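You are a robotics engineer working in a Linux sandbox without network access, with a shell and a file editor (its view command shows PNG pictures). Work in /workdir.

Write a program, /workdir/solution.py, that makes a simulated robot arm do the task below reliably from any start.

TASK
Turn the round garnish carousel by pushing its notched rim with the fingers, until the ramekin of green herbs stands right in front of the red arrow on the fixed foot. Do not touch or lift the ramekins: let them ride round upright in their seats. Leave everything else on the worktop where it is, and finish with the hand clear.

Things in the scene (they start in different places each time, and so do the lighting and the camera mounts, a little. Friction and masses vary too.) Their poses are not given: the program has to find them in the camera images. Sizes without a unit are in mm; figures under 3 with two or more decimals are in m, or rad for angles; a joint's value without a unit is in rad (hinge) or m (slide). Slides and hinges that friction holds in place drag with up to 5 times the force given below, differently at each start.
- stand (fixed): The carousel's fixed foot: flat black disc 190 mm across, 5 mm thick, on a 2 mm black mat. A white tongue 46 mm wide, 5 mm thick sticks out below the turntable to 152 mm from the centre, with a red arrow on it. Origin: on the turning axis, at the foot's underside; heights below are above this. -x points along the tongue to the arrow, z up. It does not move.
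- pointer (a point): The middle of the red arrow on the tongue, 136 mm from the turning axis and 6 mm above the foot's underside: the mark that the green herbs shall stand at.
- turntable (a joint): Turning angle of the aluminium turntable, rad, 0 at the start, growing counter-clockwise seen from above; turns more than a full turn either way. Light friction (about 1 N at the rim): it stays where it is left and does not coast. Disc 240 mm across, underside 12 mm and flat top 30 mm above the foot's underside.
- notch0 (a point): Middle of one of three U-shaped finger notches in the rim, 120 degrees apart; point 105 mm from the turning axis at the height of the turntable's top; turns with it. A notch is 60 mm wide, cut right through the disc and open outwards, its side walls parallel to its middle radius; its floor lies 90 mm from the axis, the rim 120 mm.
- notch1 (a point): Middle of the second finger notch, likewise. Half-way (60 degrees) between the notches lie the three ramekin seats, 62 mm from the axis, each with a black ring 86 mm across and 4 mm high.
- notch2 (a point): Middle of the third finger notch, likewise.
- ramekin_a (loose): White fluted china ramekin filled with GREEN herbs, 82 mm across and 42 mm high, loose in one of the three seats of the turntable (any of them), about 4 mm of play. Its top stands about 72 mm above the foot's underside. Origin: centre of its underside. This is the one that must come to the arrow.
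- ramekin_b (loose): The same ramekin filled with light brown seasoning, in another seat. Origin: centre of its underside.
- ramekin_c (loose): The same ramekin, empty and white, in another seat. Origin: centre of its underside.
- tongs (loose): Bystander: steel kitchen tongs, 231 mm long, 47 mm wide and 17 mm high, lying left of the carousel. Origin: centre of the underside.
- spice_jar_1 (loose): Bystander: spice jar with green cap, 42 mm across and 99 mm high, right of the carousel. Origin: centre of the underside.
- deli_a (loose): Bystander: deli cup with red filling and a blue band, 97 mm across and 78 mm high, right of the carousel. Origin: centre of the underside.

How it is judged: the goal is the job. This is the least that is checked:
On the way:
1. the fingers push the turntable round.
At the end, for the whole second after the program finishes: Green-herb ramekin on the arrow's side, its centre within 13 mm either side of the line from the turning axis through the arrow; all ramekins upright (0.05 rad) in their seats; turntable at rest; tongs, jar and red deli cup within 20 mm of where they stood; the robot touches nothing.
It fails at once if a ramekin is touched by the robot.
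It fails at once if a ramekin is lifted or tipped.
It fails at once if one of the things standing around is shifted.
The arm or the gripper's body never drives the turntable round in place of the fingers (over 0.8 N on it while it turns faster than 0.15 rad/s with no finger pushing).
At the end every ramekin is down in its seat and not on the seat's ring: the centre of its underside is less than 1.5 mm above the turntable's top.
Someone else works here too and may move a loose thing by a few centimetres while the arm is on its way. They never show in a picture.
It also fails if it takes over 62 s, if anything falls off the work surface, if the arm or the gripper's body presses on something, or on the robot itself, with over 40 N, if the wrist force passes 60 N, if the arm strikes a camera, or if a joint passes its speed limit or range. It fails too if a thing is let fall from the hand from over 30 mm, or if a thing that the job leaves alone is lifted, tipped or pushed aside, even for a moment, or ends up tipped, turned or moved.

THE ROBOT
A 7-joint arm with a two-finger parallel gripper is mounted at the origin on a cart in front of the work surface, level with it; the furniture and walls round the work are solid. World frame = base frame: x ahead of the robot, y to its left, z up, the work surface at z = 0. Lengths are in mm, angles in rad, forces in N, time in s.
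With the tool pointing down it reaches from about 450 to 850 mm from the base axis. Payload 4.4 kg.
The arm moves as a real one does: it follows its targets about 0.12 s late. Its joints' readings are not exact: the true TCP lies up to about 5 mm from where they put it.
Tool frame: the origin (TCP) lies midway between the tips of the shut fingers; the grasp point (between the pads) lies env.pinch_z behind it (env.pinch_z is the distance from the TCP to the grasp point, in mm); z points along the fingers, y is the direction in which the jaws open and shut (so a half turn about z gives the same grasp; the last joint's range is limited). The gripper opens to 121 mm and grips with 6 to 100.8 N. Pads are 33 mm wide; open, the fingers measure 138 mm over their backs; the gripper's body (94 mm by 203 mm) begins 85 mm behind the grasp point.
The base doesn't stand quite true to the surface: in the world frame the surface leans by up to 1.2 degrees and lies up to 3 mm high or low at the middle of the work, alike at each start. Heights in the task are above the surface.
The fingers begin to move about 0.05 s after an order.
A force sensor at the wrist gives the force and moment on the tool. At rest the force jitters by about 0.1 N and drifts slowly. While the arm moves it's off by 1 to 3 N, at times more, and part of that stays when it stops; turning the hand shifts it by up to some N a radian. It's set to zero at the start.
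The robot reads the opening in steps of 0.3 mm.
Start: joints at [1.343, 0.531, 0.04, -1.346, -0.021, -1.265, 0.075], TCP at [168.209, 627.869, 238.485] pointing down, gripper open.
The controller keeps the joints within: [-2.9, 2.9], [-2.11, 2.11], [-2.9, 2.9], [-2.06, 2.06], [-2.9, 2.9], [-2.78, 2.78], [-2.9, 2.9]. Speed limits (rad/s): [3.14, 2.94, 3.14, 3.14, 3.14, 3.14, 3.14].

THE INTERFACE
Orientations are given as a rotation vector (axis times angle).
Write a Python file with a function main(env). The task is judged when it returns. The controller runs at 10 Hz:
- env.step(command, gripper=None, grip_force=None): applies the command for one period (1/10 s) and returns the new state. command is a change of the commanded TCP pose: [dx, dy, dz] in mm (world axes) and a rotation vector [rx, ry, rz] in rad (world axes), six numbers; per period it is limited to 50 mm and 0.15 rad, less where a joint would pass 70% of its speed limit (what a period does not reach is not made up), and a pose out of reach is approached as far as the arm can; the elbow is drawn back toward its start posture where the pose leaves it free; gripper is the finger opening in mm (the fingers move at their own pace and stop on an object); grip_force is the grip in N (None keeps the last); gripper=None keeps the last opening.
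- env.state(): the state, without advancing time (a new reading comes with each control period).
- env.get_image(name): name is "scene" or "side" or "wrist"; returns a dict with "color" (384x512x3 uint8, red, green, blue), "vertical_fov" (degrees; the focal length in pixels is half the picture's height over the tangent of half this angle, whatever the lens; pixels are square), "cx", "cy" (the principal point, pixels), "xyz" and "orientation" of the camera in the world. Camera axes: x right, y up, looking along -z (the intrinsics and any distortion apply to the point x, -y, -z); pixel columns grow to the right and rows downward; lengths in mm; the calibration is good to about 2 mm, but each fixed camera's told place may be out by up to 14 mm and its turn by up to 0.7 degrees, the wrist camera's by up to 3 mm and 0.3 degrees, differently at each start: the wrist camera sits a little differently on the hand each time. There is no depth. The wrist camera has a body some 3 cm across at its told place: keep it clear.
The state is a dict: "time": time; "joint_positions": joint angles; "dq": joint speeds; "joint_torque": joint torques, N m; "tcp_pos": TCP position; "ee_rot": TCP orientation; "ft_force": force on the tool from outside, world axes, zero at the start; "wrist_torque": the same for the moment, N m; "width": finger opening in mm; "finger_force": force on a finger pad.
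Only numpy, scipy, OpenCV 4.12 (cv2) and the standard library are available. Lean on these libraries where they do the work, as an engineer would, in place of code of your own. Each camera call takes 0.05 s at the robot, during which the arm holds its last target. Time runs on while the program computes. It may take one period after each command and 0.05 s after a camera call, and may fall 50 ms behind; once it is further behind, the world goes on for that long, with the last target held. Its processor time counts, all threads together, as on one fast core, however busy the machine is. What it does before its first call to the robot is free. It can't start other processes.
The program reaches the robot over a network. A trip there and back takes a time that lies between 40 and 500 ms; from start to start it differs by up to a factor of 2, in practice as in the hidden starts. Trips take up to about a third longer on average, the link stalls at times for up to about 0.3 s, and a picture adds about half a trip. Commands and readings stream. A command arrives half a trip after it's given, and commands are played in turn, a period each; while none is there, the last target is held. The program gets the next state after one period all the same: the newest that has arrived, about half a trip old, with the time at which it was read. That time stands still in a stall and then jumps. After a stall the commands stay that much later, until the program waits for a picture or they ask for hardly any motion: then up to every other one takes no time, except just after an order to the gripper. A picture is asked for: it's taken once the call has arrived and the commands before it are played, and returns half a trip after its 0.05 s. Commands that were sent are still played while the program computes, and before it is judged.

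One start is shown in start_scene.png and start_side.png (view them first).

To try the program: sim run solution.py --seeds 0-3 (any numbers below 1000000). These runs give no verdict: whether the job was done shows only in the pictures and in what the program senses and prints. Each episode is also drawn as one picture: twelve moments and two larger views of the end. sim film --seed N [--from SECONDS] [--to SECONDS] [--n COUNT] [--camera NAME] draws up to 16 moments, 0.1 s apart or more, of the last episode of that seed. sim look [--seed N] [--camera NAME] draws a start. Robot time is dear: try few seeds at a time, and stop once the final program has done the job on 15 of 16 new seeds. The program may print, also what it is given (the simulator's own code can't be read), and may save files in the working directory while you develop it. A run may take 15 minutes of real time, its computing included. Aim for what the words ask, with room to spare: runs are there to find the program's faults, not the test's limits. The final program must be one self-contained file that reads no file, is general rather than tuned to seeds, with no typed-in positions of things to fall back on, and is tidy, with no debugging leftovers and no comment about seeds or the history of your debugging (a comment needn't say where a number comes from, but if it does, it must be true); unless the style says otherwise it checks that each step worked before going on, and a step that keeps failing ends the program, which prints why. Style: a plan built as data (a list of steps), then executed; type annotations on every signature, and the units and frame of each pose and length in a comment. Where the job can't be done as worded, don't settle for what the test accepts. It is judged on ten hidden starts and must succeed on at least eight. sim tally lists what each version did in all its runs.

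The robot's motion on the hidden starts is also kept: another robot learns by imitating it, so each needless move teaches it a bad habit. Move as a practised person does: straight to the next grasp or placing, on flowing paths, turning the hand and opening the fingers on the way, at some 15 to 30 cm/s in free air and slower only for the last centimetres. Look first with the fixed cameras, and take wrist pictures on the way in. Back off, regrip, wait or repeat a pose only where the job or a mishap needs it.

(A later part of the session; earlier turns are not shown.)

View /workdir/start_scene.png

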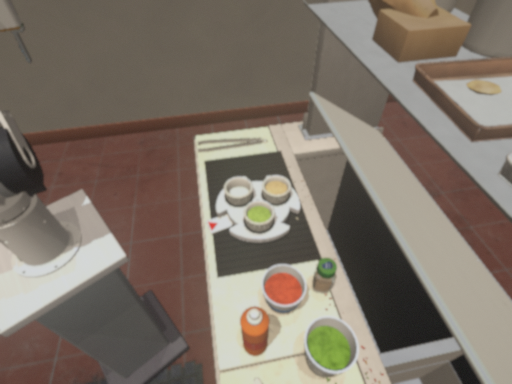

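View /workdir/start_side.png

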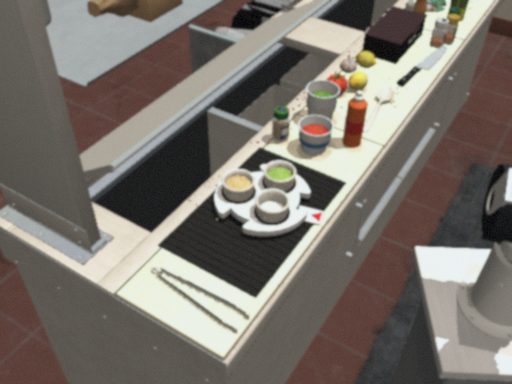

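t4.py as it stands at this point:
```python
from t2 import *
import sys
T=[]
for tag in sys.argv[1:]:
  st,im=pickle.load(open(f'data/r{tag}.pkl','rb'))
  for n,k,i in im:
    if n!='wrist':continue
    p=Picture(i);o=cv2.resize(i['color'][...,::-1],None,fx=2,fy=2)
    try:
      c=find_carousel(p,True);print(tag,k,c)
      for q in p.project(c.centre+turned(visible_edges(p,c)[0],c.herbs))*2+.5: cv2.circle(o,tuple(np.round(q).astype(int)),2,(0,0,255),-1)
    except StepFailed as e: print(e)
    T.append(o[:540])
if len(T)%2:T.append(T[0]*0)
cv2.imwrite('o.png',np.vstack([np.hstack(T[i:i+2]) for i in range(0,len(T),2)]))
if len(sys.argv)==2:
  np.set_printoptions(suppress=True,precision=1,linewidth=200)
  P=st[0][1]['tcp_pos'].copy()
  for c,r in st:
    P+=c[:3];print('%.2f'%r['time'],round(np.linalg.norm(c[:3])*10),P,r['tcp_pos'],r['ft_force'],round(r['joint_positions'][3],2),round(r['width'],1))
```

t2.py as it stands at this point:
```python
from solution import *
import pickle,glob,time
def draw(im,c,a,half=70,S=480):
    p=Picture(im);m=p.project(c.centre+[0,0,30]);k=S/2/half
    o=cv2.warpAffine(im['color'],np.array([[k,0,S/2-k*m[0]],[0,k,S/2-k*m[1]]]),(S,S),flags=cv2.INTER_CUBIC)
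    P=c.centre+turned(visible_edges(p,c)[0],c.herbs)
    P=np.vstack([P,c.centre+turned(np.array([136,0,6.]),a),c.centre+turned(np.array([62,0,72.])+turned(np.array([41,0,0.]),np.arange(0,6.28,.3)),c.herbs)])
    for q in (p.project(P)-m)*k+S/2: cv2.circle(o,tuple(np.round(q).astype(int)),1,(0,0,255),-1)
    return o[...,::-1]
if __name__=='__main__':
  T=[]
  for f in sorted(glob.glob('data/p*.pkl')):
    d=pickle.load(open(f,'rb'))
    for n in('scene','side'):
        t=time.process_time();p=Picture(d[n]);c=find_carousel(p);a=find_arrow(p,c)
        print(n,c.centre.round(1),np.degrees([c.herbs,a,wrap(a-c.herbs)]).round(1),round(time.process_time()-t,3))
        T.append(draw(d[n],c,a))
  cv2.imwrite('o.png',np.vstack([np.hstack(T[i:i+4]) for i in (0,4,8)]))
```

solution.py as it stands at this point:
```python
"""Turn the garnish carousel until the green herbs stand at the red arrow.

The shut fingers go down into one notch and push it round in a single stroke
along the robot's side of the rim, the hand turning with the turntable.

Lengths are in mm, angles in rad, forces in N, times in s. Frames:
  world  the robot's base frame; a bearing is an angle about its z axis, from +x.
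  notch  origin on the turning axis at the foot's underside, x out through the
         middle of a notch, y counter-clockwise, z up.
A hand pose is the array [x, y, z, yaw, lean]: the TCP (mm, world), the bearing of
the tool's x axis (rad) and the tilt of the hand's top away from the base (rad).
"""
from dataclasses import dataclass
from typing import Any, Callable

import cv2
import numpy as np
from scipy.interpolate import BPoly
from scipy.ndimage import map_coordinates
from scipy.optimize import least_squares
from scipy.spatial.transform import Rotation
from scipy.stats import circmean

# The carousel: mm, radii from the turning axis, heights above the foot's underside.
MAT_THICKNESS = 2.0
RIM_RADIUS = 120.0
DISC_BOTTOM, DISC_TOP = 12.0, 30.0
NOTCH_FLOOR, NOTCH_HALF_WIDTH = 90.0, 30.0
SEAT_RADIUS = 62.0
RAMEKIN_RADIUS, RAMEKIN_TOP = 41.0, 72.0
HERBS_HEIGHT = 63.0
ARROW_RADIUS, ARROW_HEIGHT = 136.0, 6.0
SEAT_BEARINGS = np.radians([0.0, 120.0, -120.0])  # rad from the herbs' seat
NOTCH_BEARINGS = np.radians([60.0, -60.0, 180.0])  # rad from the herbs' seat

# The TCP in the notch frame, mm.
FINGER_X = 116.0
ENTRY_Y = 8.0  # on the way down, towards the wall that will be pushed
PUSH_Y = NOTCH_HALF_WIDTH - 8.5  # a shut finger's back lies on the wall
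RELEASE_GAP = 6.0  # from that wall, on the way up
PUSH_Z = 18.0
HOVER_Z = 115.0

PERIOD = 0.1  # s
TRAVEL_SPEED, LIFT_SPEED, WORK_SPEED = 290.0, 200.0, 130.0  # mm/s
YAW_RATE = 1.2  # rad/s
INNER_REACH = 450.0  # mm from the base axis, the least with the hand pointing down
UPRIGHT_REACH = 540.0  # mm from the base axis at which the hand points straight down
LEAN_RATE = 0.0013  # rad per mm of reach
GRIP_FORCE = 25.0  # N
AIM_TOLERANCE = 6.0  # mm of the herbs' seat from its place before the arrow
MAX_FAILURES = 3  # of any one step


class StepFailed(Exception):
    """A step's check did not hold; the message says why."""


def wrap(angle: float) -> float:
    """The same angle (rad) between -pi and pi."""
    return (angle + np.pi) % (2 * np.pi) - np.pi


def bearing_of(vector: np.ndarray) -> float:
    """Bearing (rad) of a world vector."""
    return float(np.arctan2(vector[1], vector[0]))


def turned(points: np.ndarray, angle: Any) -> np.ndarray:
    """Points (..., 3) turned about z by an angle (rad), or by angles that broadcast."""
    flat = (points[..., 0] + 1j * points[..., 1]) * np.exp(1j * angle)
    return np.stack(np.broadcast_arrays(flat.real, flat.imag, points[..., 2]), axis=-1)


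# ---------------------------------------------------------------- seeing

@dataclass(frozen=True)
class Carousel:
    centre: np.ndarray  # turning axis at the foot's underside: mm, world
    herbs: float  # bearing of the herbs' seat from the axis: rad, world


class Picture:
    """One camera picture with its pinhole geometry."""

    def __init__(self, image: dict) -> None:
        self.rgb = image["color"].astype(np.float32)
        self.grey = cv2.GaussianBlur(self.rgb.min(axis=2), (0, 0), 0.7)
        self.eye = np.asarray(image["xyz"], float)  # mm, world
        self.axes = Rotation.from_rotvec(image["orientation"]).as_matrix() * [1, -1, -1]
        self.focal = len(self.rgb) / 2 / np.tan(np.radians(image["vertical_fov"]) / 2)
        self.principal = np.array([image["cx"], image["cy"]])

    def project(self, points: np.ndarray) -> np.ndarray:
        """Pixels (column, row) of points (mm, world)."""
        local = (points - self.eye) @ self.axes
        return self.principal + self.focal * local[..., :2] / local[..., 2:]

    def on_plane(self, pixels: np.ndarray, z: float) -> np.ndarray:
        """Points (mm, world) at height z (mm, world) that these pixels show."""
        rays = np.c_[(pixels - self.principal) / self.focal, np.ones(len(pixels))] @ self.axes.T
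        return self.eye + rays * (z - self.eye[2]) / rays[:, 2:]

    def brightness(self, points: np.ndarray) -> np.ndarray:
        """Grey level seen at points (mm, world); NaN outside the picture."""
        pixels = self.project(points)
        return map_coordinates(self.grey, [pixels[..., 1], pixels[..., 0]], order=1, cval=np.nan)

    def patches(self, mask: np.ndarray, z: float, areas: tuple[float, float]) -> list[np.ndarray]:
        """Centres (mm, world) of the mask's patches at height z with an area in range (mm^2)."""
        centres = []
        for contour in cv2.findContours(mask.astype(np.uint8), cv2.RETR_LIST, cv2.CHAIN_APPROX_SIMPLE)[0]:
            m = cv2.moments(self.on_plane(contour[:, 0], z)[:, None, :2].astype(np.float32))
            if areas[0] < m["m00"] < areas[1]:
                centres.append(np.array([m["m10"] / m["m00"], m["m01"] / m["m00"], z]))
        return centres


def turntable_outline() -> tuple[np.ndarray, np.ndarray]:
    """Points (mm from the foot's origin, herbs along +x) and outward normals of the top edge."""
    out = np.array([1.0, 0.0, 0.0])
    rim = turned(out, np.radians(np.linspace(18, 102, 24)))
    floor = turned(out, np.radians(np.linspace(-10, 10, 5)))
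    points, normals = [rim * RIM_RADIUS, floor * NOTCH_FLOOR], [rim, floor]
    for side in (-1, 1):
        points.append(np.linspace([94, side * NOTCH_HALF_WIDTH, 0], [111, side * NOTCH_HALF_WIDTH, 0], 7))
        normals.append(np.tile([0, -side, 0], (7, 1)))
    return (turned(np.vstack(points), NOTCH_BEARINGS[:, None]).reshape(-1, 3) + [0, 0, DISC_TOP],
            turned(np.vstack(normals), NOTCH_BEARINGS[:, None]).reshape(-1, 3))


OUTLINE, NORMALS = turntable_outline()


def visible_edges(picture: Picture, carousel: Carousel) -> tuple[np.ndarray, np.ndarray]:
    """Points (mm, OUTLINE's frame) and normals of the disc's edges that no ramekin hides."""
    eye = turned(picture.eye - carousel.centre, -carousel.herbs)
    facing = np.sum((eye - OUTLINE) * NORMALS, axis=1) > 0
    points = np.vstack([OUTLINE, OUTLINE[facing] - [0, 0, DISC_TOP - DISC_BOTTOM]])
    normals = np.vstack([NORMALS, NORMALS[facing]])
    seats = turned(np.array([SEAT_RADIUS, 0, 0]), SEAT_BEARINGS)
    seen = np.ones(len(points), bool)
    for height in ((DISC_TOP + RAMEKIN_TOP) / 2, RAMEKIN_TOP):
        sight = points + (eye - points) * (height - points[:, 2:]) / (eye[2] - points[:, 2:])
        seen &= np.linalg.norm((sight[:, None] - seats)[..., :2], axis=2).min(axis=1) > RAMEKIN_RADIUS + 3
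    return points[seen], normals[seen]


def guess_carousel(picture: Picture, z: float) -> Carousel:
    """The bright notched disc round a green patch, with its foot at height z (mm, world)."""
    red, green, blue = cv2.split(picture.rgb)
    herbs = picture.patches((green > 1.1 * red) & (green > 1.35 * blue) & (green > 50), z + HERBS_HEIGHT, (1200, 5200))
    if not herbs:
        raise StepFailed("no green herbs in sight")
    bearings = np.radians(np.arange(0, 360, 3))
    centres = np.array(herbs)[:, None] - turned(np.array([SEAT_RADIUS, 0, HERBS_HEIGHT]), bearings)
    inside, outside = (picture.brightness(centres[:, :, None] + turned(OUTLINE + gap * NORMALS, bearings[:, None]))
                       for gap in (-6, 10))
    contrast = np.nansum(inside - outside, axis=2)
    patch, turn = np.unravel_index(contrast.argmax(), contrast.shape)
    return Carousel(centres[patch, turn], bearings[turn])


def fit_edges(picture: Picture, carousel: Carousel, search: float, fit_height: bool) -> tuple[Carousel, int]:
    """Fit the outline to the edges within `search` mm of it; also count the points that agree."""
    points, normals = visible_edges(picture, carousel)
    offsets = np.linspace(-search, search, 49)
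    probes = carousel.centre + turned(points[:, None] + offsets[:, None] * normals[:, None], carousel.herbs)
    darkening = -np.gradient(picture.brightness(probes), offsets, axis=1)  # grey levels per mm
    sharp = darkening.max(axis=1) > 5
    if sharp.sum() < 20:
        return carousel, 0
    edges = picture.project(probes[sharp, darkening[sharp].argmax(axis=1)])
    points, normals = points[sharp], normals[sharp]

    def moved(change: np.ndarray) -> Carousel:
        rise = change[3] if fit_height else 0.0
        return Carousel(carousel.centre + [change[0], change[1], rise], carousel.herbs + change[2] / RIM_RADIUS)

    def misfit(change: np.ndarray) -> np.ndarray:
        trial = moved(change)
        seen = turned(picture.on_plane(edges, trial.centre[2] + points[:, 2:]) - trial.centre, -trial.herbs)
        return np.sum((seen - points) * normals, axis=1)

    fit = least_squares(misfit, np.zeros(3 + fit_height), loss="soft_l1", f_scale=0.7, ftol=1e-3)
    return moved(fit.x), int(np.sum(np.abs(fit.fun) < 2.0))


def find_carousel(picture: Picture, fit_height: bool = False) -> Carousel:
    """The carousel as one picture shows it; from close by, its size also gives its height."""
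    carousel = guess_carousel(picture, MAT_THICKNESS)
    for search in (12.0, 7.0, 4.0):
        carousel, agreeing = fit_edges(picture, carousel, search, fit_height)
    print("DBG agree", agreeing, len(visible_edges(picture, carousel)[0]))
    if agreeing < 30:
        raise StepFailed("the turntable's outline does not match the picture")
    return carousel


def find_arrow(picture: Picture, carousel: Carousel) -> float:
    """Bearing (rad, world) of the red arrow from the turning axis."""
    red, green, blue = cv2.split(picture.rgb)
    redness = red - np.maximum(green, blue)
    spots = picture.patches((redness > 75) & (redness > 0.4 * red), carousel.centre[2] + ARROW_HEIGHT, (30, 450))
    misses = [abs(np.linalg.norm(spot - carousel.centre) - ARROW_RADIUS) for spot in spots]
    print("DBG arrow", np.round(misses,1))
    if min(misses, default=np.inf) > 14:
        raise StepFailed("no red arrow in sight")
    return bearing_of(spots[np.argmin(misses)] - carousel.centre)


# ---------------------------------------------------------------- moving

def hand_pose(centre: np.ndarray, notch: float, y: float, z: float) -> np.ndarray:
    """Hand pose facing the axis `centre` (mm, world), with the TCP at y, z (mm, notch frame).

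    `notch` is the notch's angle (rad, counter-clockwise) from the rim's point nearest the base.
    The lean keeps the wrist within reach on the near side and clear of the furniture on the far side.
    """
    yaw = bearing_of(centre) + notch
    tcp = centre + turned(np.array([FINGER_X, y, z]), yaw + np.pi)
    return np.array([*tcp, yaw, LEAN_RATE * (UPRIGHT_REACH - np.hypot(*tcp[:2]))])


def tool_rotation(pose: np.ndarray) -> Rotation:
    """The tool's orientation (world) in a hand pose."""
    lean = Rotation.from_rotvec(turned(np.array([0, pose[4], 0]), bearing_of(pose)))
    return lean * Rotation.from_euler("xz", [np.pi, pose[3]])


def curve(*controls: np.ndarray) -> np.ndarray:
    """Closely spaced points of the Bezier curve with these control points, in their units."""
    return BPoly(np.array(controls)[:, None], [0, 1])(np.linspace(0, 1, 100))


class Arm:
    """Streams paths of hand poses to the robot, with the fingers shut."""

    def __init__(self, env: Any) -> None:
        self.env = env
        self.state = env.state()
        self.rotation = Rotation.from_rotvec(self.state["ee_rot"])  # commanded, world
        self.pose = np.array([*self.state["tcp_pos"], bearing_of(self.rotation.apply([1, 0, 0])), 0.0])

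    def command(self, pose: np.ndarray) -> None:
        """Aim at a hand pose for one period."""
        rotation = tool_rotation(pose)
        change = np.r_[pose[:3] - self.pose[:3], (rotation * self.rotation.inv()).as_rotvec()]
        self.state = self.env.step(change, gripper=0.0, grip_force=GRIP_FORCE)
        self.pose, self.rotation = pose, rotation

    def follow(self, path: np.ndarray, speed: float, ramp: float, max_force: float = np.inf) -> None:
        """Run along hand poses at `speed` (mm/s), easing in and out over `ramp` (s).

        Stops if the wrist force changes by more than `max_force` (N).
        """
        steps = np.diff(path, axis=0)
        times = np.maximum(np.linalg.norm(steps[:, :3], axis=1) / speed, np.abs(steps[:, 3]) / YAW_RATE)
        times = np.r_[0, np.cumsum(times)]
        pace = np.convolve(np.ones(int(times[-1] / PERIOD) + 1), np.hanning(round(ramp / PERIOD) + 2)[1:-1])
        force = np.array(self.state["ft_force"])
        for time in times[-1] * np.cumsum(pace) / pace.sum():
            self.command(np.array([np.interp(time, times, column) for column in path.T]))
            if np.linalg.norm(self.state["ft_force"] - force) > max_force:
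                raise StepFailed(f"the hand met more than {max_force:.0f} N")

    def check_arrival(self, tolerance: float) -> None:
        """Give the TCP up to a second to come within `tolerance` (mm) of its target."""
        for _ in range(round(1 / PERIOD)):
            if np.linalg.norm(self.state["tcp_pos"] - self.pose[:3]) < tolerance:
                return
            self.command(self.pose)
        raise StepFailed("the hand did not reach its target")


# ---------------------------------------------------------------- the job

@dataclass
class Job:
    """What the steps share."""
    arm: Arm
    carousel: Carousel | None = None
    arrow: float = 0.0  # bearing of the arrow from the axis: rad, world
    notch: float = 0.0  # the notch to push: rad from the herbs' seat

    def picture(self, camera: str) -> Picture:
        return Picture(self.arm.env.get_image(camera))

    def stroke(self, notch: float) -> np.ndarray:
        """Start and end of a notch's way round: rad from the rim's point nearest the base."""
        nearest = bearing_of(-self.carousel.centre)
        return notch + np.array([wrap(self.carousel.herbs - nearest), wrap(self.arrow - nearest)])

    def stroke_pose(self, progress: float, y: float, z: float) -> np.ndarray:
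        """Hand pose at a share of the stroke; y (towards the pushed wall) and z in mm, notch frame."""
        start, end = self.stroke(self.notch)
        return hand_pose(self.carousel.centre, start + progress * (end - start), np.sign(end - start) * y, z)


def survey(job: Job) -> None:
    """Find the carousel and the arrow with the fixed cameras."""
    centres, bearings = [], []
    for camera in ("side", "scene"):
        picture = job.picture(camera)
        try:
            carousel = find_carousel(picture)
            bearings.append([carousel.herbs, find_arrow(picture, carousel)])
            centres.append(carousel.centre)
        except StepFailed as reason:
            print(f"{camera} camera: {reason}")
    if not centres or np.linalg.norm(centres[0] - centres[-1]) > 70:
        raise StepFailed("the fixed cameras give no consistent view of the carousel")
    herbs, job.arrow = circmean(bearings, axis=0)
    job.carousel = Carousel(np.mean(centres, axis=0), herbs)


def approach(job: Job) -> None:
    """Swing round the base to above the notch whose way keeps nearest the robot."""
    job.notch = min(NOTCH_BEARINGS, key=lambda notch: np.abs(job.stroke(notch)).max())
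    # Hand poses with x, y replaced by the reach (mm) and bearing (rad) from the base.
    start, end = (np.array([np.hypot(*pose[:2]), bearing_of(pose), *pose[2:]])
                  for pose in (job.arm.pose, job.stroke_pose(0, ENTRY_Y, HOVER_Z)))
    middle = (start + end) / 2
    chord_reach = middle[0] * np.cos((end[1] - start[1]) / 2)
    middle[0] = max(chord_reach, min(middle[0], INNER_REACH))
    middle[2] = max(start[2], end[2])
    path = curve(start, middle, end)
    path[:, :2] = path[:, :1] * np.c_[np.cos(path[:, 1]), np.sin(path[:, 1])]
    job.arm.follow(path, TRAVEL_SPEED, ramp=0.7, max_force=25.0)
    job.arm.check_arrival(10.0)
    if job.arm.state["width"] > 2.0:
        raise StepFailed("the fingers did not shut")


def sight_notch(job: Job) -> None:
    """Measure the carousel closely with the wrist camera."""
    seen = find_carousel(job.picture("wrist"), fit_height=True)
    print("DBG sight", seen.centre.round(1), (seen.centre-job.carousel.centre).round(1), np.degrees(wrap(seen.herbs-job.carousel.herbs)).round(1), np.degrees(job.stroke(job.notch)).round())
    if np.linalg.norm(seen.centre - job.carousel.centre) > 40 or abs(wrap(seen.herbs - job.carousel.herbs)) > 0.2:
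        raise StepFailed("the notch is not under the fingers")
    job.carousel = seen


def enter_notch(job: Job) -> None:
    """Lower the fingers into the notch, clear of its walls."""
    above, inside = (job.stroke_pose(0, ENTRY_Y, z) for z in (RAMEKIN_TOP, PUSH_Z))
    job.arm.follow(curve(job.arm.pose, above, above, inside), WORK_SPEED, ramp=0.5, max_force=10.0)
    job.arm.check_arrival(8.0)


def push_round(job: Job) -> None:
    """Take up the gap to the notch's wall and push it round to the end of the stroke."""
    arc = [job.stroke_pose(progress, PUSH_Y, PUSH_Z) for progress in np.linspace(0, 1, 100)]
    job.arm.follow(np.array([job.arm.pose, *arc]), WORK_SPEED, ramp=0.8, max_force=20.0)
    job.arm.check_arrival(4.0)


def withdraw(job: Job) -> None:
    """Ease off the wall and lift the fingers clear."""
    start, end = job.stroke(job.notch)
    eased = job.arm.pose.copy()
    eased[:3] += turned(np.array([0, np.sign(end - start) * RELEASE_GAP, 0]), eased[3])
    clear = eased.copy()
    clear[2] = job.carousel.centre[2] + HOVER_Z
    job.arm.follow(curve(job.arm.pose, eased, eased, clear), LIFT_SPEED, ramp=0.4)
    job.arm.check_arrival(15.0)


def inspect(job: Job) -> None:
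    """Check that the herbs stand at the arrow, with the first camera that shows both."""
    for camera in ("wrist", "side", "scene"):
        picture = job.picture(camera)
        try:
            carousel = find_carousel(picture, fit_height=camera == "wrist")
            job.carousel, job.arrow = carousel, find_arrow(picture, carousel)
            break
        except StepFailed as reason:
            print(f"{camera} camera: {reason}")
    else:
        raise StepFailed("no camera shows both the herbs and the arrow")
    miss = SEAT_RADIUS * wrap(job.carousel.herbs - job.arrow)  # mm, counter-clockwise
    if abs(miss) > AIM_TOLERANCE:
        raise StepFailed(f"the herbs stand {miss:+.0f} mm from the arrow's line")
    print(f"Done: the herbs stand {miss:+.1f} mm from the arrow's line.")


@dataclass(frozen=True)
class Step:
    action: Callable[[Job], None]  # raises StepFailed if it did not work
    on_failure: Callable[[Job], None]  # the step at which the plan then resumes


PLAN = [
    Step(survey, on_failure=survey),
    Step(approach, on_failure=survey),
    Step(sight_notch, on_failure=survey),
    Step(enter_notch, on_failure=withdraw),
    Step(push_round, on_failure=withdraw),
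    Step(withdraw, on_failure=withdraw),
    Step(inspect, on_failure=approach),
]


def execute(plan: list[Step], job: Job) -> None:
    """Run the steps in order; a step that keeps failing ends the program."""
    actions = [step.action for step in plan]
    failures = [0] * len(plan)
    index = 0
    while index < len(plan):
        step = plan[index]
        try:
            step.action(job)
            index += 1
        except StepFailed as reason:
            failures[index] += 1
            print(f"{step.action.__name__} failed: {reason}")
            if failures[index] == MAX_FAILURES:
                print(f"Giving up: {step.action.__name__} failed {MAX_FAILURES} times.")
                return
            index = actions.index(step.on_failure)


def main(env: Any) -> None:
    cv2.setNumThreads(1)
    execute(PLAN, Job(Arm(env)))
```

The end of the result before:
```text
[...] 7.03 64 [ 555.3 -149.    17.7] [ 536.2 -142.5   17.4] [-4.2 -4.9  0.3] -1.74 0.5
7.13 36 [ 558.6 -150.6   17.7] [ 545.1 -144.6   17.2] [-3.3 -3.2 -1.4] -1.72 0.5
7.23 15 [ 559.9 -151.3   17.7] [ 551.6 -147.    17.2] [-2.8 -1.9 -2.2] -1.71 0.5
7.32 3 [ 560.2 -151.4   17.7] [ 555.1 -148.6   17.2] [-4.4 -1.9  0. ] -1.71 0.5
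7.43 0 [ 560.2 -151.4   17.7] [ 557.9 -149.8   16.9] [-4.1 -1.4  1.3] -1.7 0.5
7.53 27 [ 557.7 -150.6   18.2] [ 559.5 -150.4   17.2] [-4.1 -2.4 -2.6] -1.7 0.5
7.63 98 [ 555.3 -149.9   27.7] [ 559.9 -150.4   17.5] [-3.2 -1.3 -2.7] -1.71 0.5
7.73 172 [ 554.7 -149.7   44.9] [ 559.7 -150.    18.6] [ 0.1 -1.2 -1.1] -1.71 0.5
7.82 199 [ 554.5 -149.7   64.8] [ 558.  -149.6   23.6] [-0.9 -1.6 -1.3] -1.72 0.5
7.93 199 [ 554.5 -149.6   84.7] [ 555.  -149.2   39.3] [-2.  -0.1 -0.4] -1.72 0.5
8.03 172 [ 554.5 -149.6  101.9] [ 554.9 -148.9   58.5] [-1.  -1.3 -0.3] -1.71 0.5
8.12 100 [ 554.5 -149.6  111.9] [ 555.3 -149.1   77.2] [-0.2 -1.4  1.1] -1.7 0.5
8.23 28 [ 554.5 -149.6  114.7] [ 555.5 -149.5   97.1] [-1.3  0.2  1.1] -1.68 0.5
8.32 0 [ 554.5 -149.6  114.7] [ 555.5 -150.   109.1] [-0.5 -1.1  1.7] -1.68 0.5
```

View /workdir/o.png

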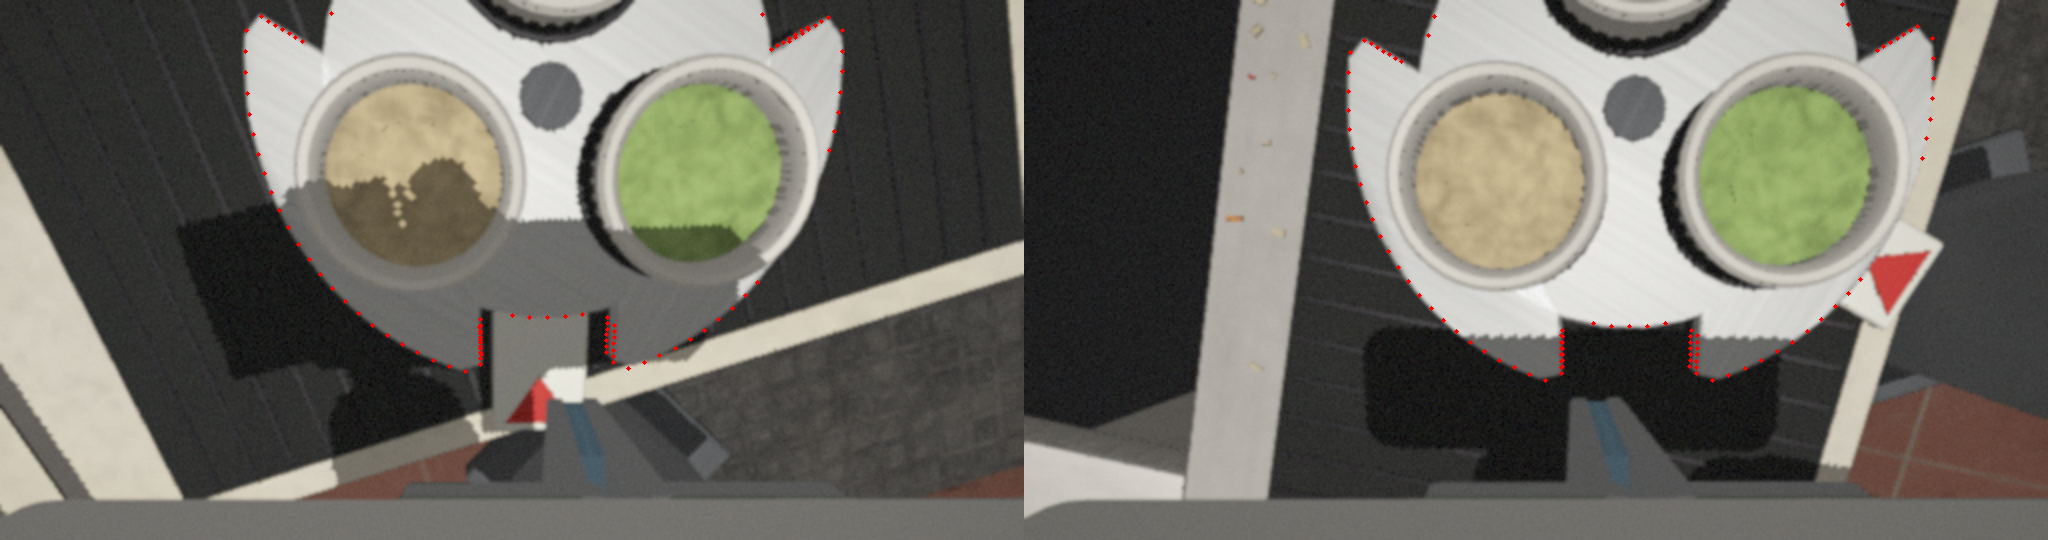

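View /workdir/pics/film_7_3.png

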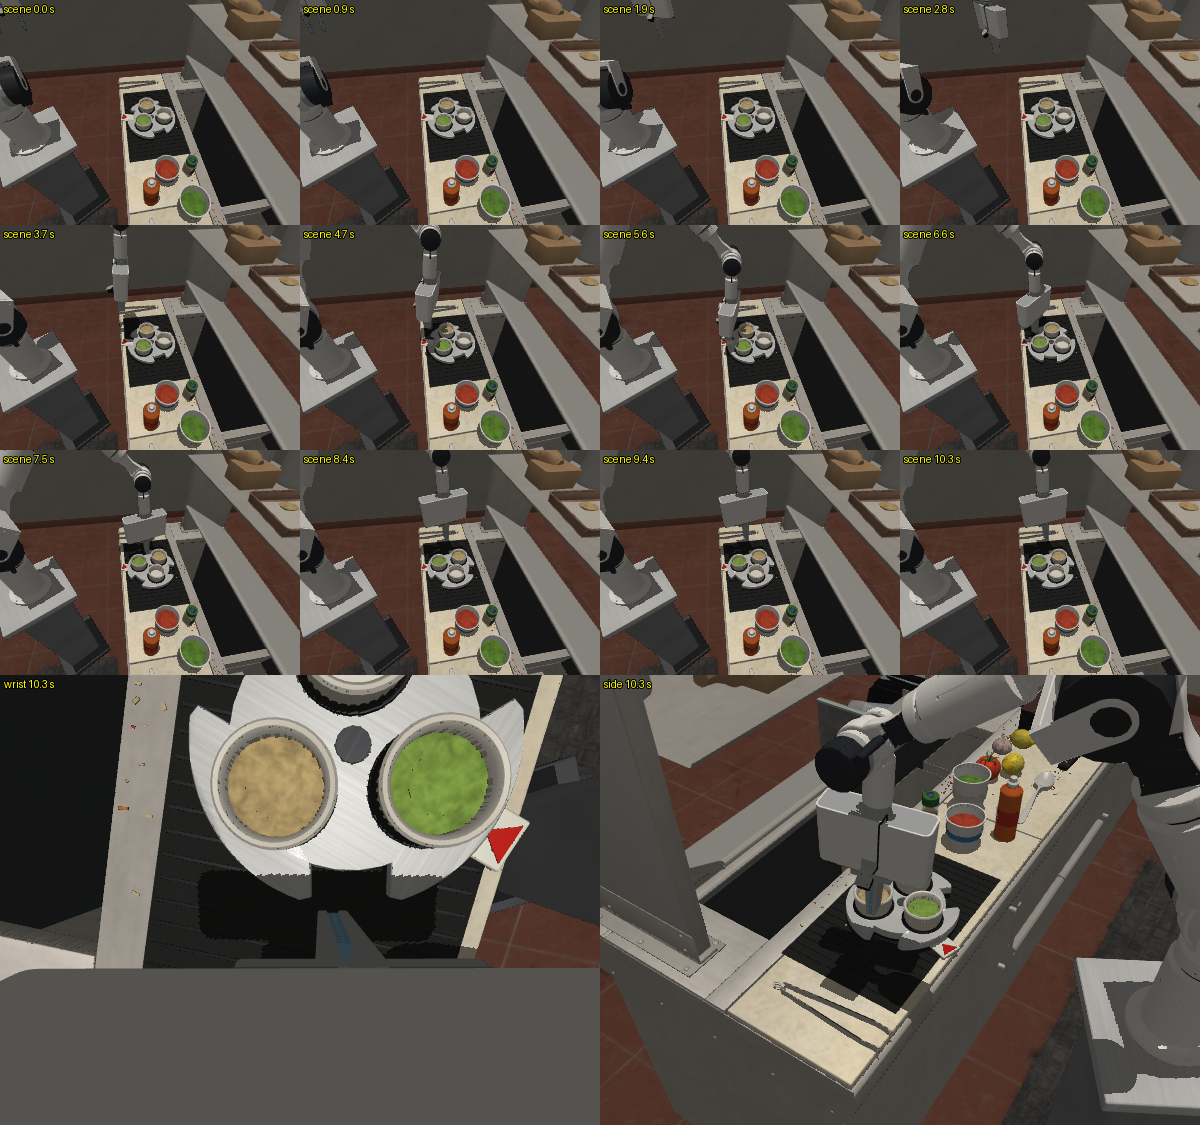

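```bash
cd /workdir; sed -i 's/(redness > 75) & (redness > 0.4 \* red)/redness > 35 + 0.25 * red/' solution.py; cat solution.py wrap.txt > dev.py; sim run dev.py --seeds 0-2
```

```text
seed 0: ran (10.32 s)
  peaks (forces smoothed over 0.04 s; joint_speed as a share of its limit): {'wrist_N': 2.68, 'joint_speed': 0.34}
  printed:
    DBG agree 80 158
    DBG arrow [2.3]
    DBG agree 68 161
    DBG arrow [4.6]
    DBG agree 76 148
    DBG sight [ 555.9 -203.5    0.7] [ 5.2 -3.  -1.3] 0.7 [-25.  59.]
    DBG agree 94 143
    DBG arrow [4.1]
    Done: the herbs stand -3.3 mm from the arrow's line.
    qmax [1.34 0.66 0.44 1.93 0.29 1.26 1.13] F [3.5 5.  2.2]
    DBG agree 94 163
    DBG arrow [3.]
    CHECK side -2.1
    DBG agree 49 155
    DBG arrow [4.6]
    CHECK scene -1.7
    tag 476.3
seed 1: ran (13.28 s)
  peaks (forces smoothed over 0.04 s; joint_speed as a share of its limit): {'wrist_N': 6.95, 'joint_speed': 0.36}
  printed:
    DBG agree 104 142
    DBG arrow [4.]
    DBG agree 97 158
    DBG arrow [2.]
    DBG agree 81 137
    DBG sight [ 5.071e+02 -2.486e+02 -3.000e-01] [ 0.1  3.4 -2.3] 1.1 [115. -67.]
    DBG agree 90 147
    DBG arrow [4.5]
    Done: the herbs stand +1.9 mm from the arrow's line.
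    qmax [1.34 0.87 0.72 1.88 0.73 1.26 2.19] F [7.5 5.2 4.6]
    DBG agree 95 162
    DBG arrow [4.]
    CHECK side 2.1
    DBG agree 84 165
    DBG arrow [2.7]
    CHECK scene 2.5
    tag 493.8
seed 2: ran (12.74 s)
  peaks (forces smoothed over 0.04 s; joint_speed as a share of its limit): {'wrist_N': 4.98, 'joint_speed': 0.36}
  printed:
    DBG agree 75 167
    DBG arrow [  3.3 412.1]
    DBG agree 82 166
    DBG arrow [4.4]
    DBG agree 84 139
    DBG sight [ 5.331e+02 -2.274e+02 -3.000e-01] [ -3.2 -13.5  -2.3] 0.7 [ 69. -94.]
    DBG agree 92 149
    DBG arrow [4.7]
    Done: the herbs stand +0.1 mm from the arrow's line.
    qmax [1.34 0.87 0.64 1.89 0.69 1.26 1.51] F [5.7 5.4 4.5]
    DBG agree 66 164
    DBG arrow [2.5]
    CHECK side -0.2
    DBG agree 63 149
    DBG arrow [4.5]
    CHECK scene 2.3
    tag 501.2
seed 0 drawn, picture: /workdir/pics/film_10_0.png
seed 1 drawn, picture: /workdir/pics/film_10_1.png
seed 2 drawn, picture: /workdir/pics/film_10_2.png
3 run
```

```bash
cd /workdir; python3 t4.py 476.3 493.8 501.2; sim film --seed 1 --from 3.6 --to 8 --n 9 --camera side;  sim film --seed 1 --from 4.5 --to 7.5 --n 6 --camera scene
```

View /workdir/o.png

```text
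DBG agree 76 148
476.3 36 Carousel(centre=array([ 555.88300609, -203.52363662,    0.74227291]), herbs=np.float64(1.3169429140550528))
DBG agree 94 143
476.3 80 Carousel(centre=array([ 553.24356586, -206.91737022,    1.60661328]), herbs=np.float64(2.754714592614428))
DBG agree 81 137
493.8 47 Carousel(centre=array([ 5.07149729e+02, -2.48585948e+02, -2.81059232e-01]), herbs=np.float64(5.747481038993098))
DBG agree 90 147
493.8 108 Carousel(centre=array([ 5.14837022e+02, -2.45158647e+02,  1.24715042e-01]), herbs=np.float64(2.605248700215723))
DBG agree 84 139
501.2 43 Carousel(centre=array([ 5.33091319e+02, -2.27407368e+02, -2.65955031e-01]), herbs=np.float64(5.0337281161043785))
DBG agree 92 149
501.2 100 Carousel(centre=array([ 5.36245939e+02, -2.23549513e+02,  2.62139193e-01]), herbs=np.float64(2.2040807175478254))
picture: /workdir/pics/part_1_1.png
picture: /workdir/pics/part_2_1.png
```

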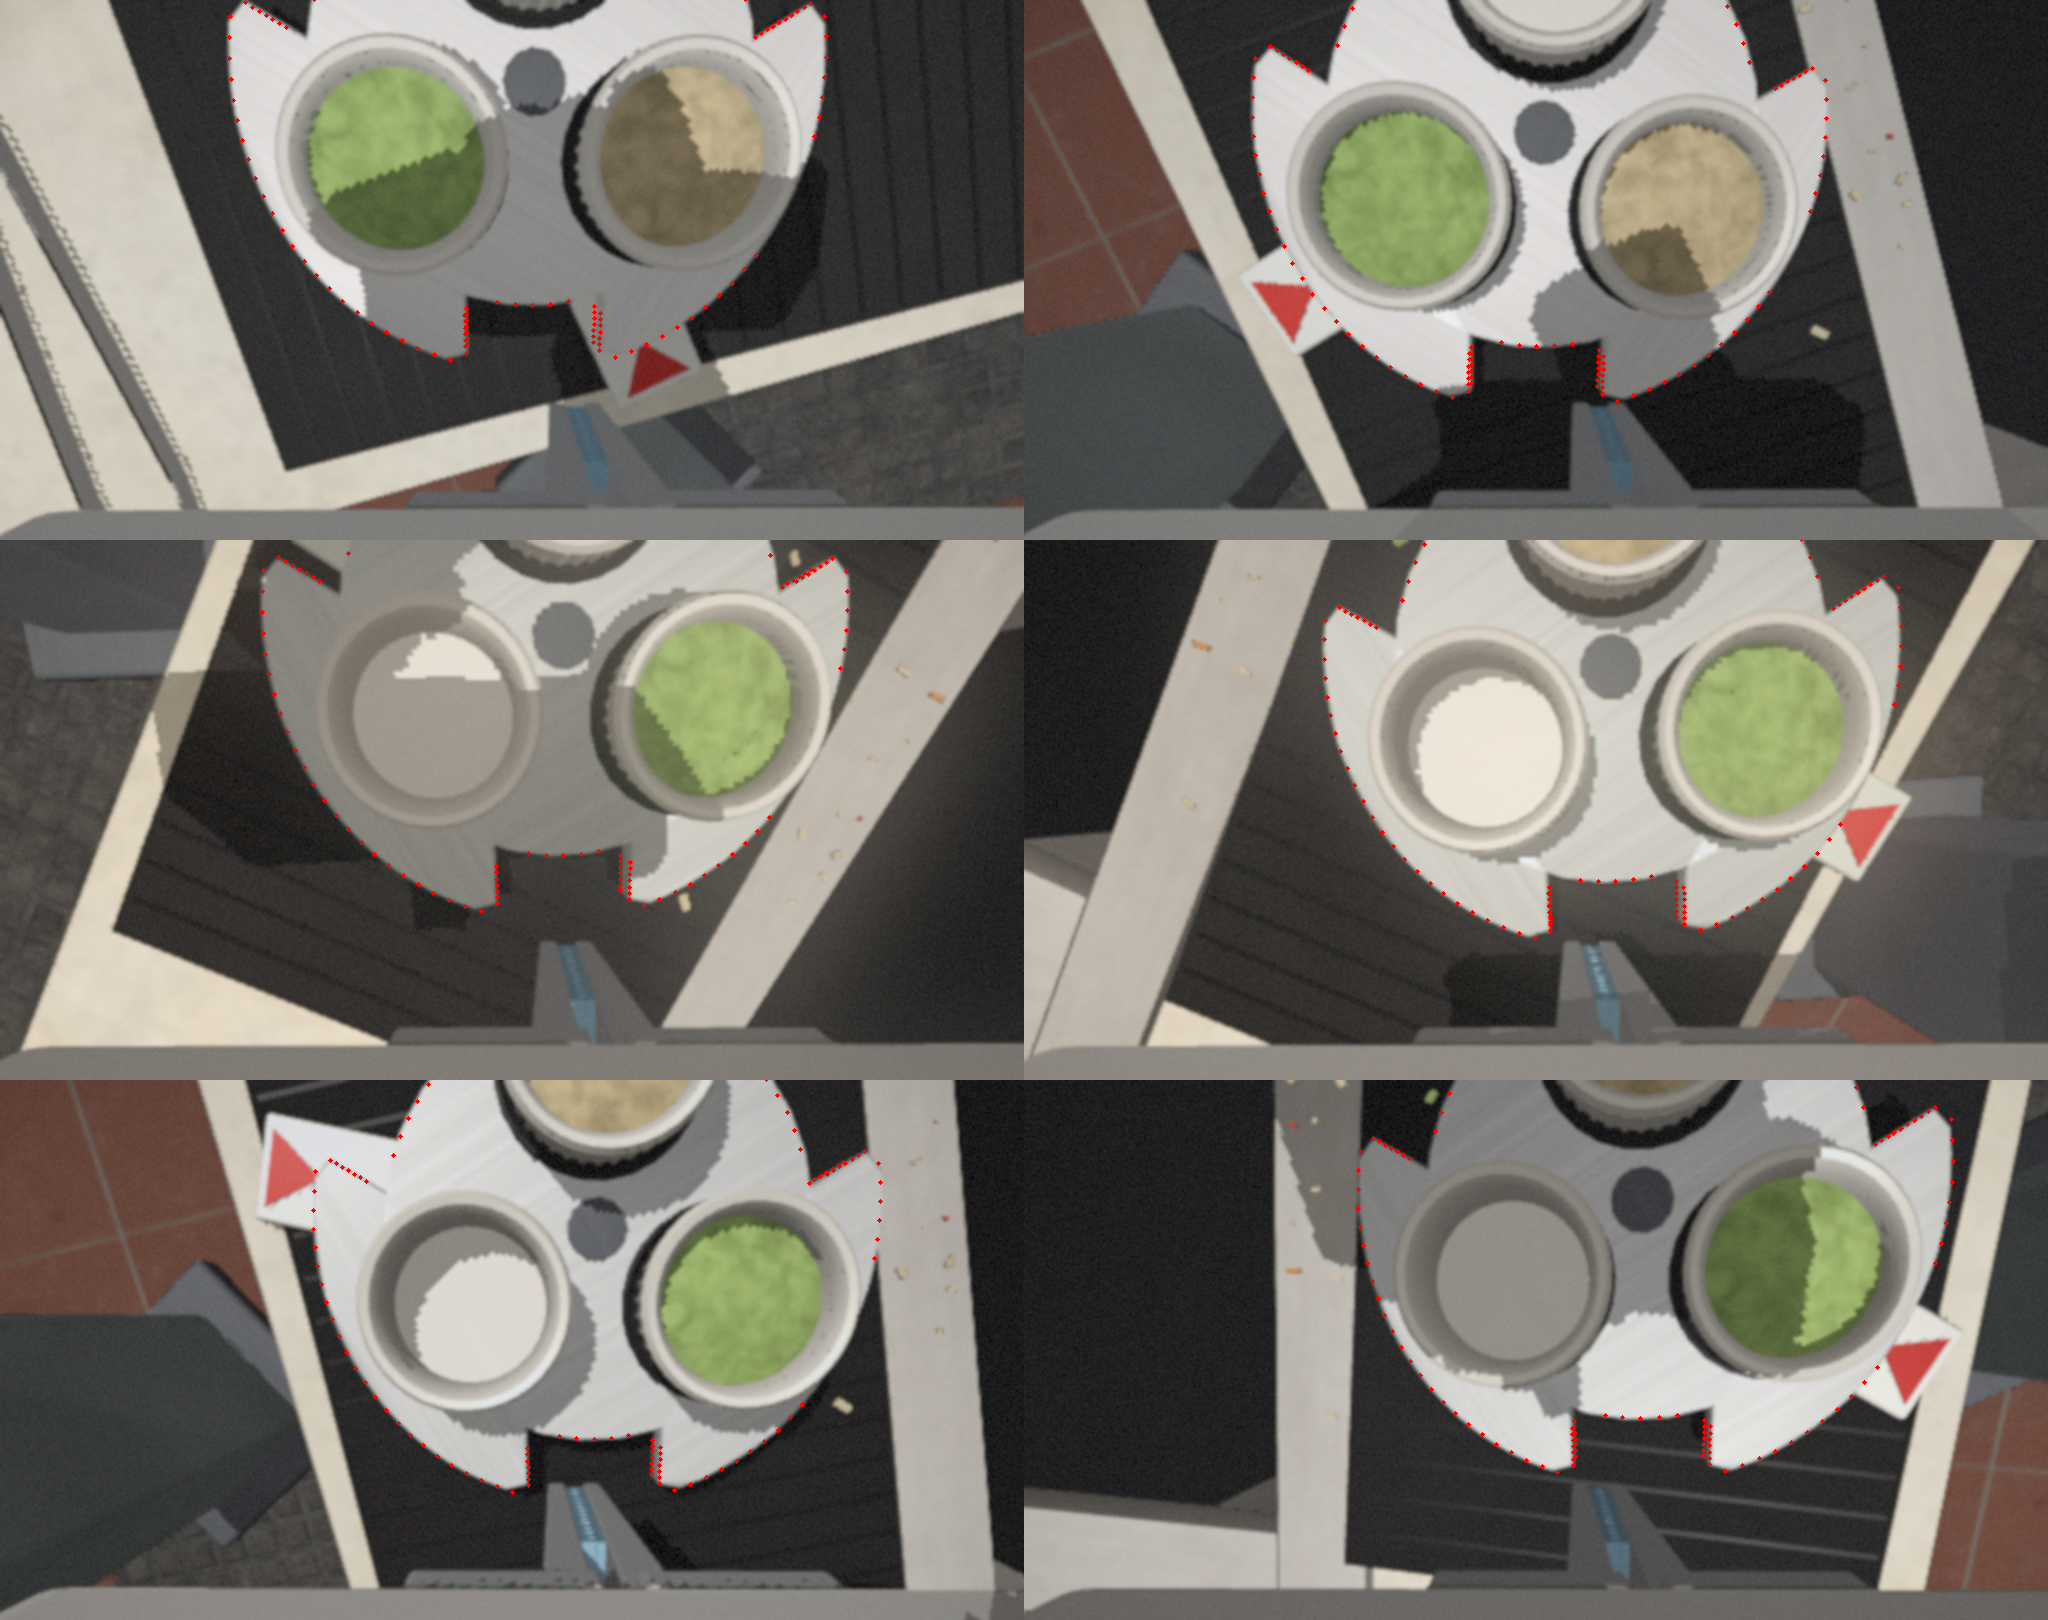

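View /workdir/pics/part_1_1.png

View /workdir/pics/part_2_1.png

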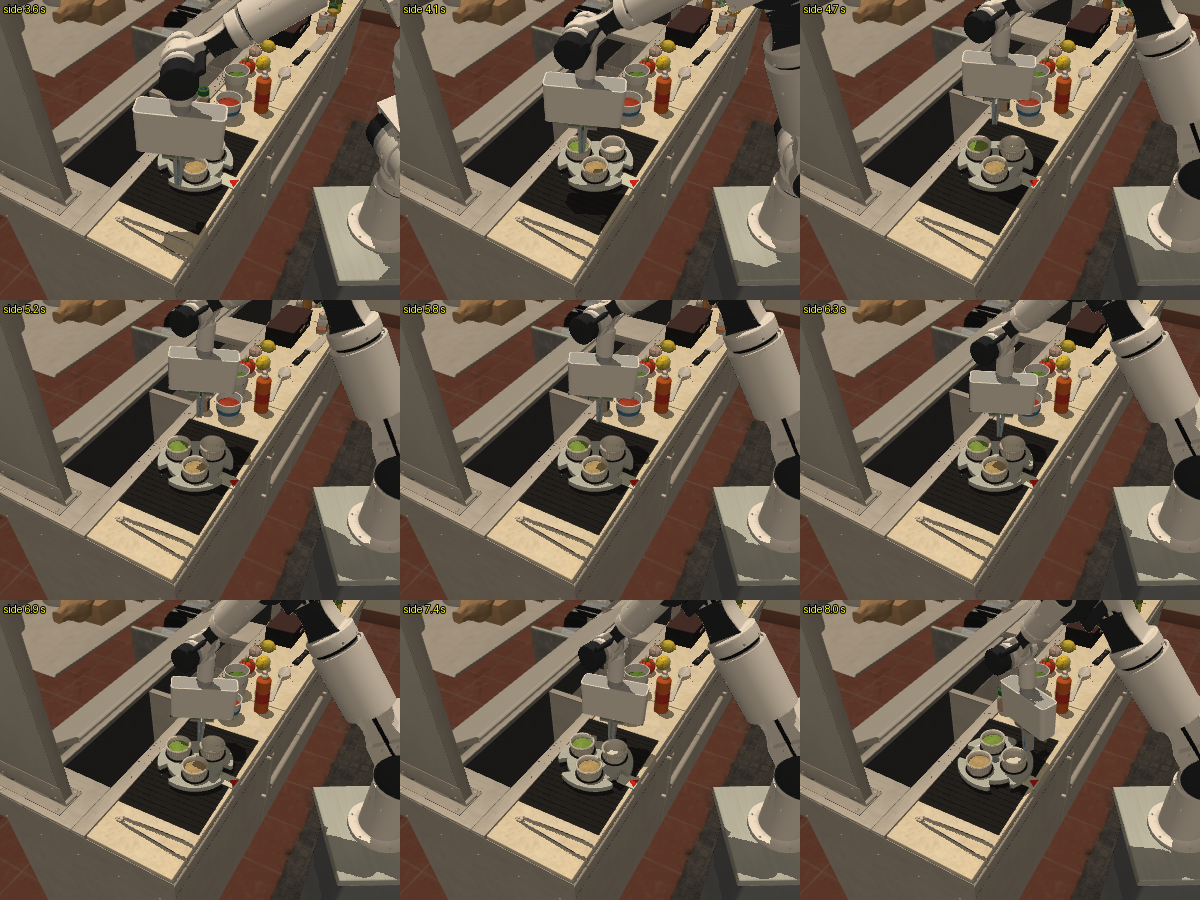

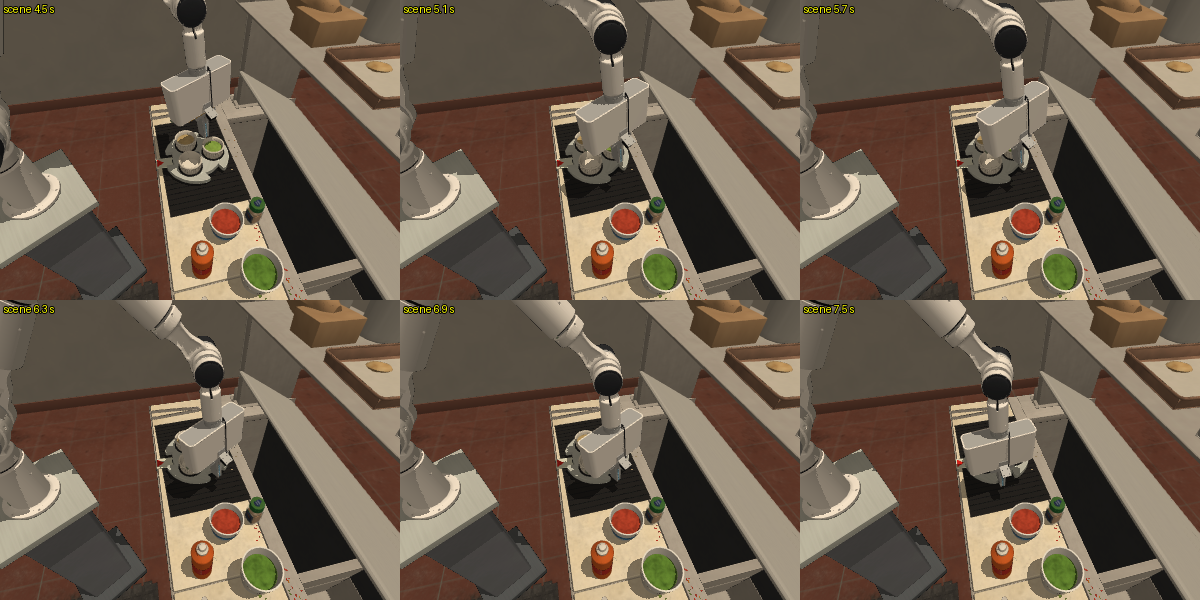

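```bash
cd /workdir; python3 - <<'E'
s=open('solution.py').read()
s=''.join(l for l in s.splitlines(True) if 'DBG' not in l)
def rep(a,b):
    global s
    assert a in s,a
    s=s.replace(a,b)
rep('''    herbs = picture.patches((green > 1.1 * red) & (green > 1.35 * blue) & (green > 50), z + HERBS_HEIGHT, (1200, 5200))
''','''    is_green = (green > 1.02 * red) & (green > 1.3 * blue) & (green > 40)
    herbs = picture.patches(is_green, z + HERBS_HEIGHT, (1200, 5200))
''')
rep('''    notch: float = 0.0  # the notch to push: rad from the herbs' seat
''','''    notch: float = 0.0  # the notch to push: rad from the herbs' seat
    stroke: np.ndarray | None = None  # its start and end: rad from the rim's point nearest the base
''')
rep("def stroke(self, notch","def way_of(self, notch")
rep("self.stroke(self.notch)","self.stroke")
rep("job.stroke(job.notch)","job.stroke")
rep("np.abs(job.stroke(notch)).max())\n","np.abs(job.way_of(notch)).max())\n    job.stroke = job.way_of(job.notch)\n")
rep("    job.carousel = seen\n","    job.carousel = seen\n    job.stroke += wrap(job.way_of(job.notch) - job.stroke)  # keeps the chosen way round\n")
rep('''def wrap(angle: float) -> float:
    """The same angle (rad) between''','''def wrap(angle: float | np.ndarray) -> float | np.ndarray:
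    """The same angle or angles (rad) between''')
rep("angle: Any)","angle: float | np.ndarray)")
rep("pixels: np.ndarray, z: float)","pixels: np.ndarray, z: float | np.ndarray)")
rep('''times.")
                return''','''times.")
                if step.on_failure is withdraw:
                    with suppress(StepFailed):
                        withdraw(job)
                return''')
rep("from dataclasses","from contextlib import suppress\nfrom dataclasses")
rep("patches at height z with an area in range (mm^2)","patches at height z (mm) with an area in range (mm^2)")
rep('''    def picture(self, camera: str) -> Picture:
''','''    def picture(self, camera: str) -> Picture:
        """A new picture from the named camera."""
''')
open('solution.py','w').write(s)
t=s.replace("np.linspace(0, 1, 100)]\n","np.linspace(0, SHORT.pop() if SHORT else 1, 100)]\n")+"\nSHORT=[0.8]\n"
assert 'SHORT.pop' in t
open('dev_short.py','w').write(t+open('wrap.txt').read())
E
python3 t2.py; python3 - <<'E'
import sys;sys.path.insert(0,'/workdir')
from t2 import *
for f in glob.glob('/workdir/data/r*.pkl'):
  for n,k,i in pickle.load(open(f,'rb'))[1]:
    ref=None;o=[]
    for g in ([1,1,1],[.6,.6,.6],[1.25,1.25,1.25],[1.07,1,.9],[.93,1,1.1],[.95,1.03,.92]):
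        j=dict(i);j['color']=np.clip(i['color']*np.array(g),0,255).astype(np.uint8);t=time.process_time()
        try:
            c=find_carousel(Picture(j),n=='wrist');ref=ref or c;o.append('%.1f/%.1f/%dms'%(np.linalg.norm(c.centre-ref.centre),np.degrees(wrap(c.herbs-ref.herbs)),1000*(time.process_time()-t)))
            find_arrow(Picture(j),c)
        except StepFailed as e:o.append(str(e)[:9])
    print(n,k,*o)
E
sim run dev_short.py --seeds 4
```

```text
scene [ 495.6 -261.8    2. ] [194.1 133.  -61. ] 0.034
side [ 501.3 -266.6    2. ] [192.8 131.9 -60.9] 0.032
scene [ 553.7 -210.4    2. ] [ 74.1 159.2  85.1] 0.027
side [ 548.  -190.9    2. ] [ 75.2 159.5  84.3] 0.023
scene [ 510.  -253.9    2. ] [328.6 146.5 177.9] 0.03
side [ 504.3 -250.2    2. ] [328.  146.4 178.4] 0.03
scene [ 523.2 -222.2    2. ] [ 287.6  124.  -163.6] 0.03
side [ 549.1 -205.7    2. ] [ 287.7  125.2 -162.4] 0.025
scene [ 503.5 -256.7    2. ] [ 52.5 126.3  73.8] 0.03
side [ 504.6 -249.3    2. ] [ 52.2 125.5  73.3] 0.028
scene [ 505.6 -263.5    2. ] [ 310.6  132.  -178.6] 0.031
side [ 515.1 -258.3    2. ] [ 311.5  131.6 -179.9] 0.026
side 0 0.0/0.0/31ms 0.3/-0.1/25ms 0.4/-0.1/26ms 0.1/-0.0/28ms 0.0/0.0/31ms 0.1/0.0/36ms
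scene 0 0.0/0.0/28ms 2.0/-0.3/27ms no red ar 0.0/-0.1/28ms 0.1/0.0/28ms 0.1/0.0/29ms 0.1/0.0/28ms
wrist 43 0.0/0.0/27ms 0.2/-0.0/27ms 0.2/-0.0/27ms 0.1/0.1/27ms 0.2/0.0/27ms 0.1/0.0/29ms
wrist 100 0.0/0.0/25ms 0.1/0.0/24ms 0.1/0.0/26ms 0.1/-0.0/25ms 0.1/0.1/23ms 0.1/0.0/25ms
side 100 0.0/0.0/23ms 0.1/0.1/23ms 0.5/0.1/23ms 0.2/-0.0/28ms 0.1/-0.0/30ms 0.1/-0.0/34ms
scene 100 0.0/0.0/27ms 1.2/1.0/29ms 0.1/-0.2/28ms 0.4/-0.2/27ms 0.2/0.1/27ms 0.5/0.1/28ms
side 0 0.0/0.0/27ms 0.4/-0.1/28ms 0.1/0.1/29ms 0.1/0.1/33ms 0.0/0.0/26ms 0.0/-0.0/41ms
scene 0 0.0/0.0/27ms 0.7/-0.5/28ms 0.2/-0.0/26ms 0.1/-0.0/28ms 0.1/0.1/27ms 0.1/0.0/35ms
wrist 47 0.0/0.0/26ms no red ar 0.0/-0.0/24ms no red ar 0.1/0.0/25ms no red ar 0.0/0.0/27ms no red ar 0.1/0.0/25ms no red ar 0.0/0.0/31ms no red ar
wrist 108 0.0/0.0/22ms 0.0/-0.0/26ms 0.0/-0.0/26ms 0.0/-0.0/26ms 0.0/-0.0/25ms 0.0/0.0/34ms
side 108 0.0/0.0/25ms 0.2/-0.0/26ms 0.1/-0.1/23ms 0.1/-0.1/26ms 0.1/0.0/22ms 0.1/-0.1/31ms
scene 108 0.0/0.0/26ms 1.2/0.4/26ms 0.0/-0.1/25ms 0.1/0.1/25ms 0.1/-0.0/26ms 0.1/-0.0/32ms
side 0 0.0/0.0/24ms 0.1/-0.3/26ms 0.5/-0.1/26ms 0.2/-0.0/32ms 0.3/0.1/23ms 0.2/-0.1/36ms
scene 0 0.0/0.0/27ms 1.8/-0.2/25ms 0.3/-0.1/28ms 0.1/-0.1/29ms 0.2/-0.1/25ms 0.2/-0.1/28ms
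wrist 36 0.0/0.0/24ms 0.2/-0.1/23ms no red ar 0.1/0.1/24ms 0.2/-0.1/26ms 0.2/-0.0/22ms 0.1/-0.1/26ms
wrist 80 0.0/0.0/22ms 0.1/-0.0/24ms 0.0/0.0/23ms 0.1/-0.0/27ms 0.0/0.0/24ms 0.1/-0.0/28ms
side 80 0.0/0.0/25ms 0.3/-0.2/26ms 0.6/0.1/28ms 0.1/-0.0/29ms 0.1/-0.0/27ms 0.1/-0.0/34ms
scene 80 0.0/0.0/26ms the turnt 1.0/-0.2/27ms 0.3/-0.0/26ms 0.2/-0.0/24ms 0.2/-0.1/25ms
side 0 0.0/0.0/30ms 0.2/0.0/29ms 0.1/-0.0/32ms 0.1/0.0/32ms 0.1/0.0/26ms 0.1/0.0/34ms
scene 0 0.0/0.0/28ms 0.4/-0.4/28ms 0.1/-0.1/28ms 0.1/0.1/27ms 0.1/0.1/27ms 0.1/0.1/27ms
wrist 38 0.0/0.0/23ms 0.1/0.0/24ms 0.0/-0.0/25ms 0.0/-0.0/30ms 0.1/0.0/23ms 0.0/-0.0/37ms
wrist 78 0.0/0.0/22ms 0.1/0.0/23ms 0.0/0.0/24ms 0.0/0.0/27ms 0.4/-0.0/24ms 0.0/0.0/29ms
side 78 0.0/0.0/27ms 0.4/-0.1/25ms 0.1/-0.1/27ms 0.2/-0.2/27ms 0.2/-0.1/24ms 0.4/-0.2/30ms
scene 78 0.0/0.0/26ms 0.4/-0.0/26ms 0.1/0.1/26ms 0.1/-0.1/26ms 0.1/-0.0/27ms 0.1/-0.1/28ms
seed 4: ran (19.25 s)
  peaks (forces smoothed over 0.04 s; joint_speed as a share of its limit): {'wrist_N': 3.6, 'joint_speed': 0.39}
  printed:
    inspect failed: the herbs stand +39 mm from the arrow's line
    Done: the herbs stand -0.2 mm from the arrow's line.
    qmax [1.34 0.82 0.65 1.93 0.65 1.26 1.93] F [4.8 3.2 3.8]
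    CHECK side -0.2
    CHECK scene the turntable's outline does not match the picture
    tag 482.5
seed 4 drawn, picture: /workdir/pics/film_11_4.png
1 run
```

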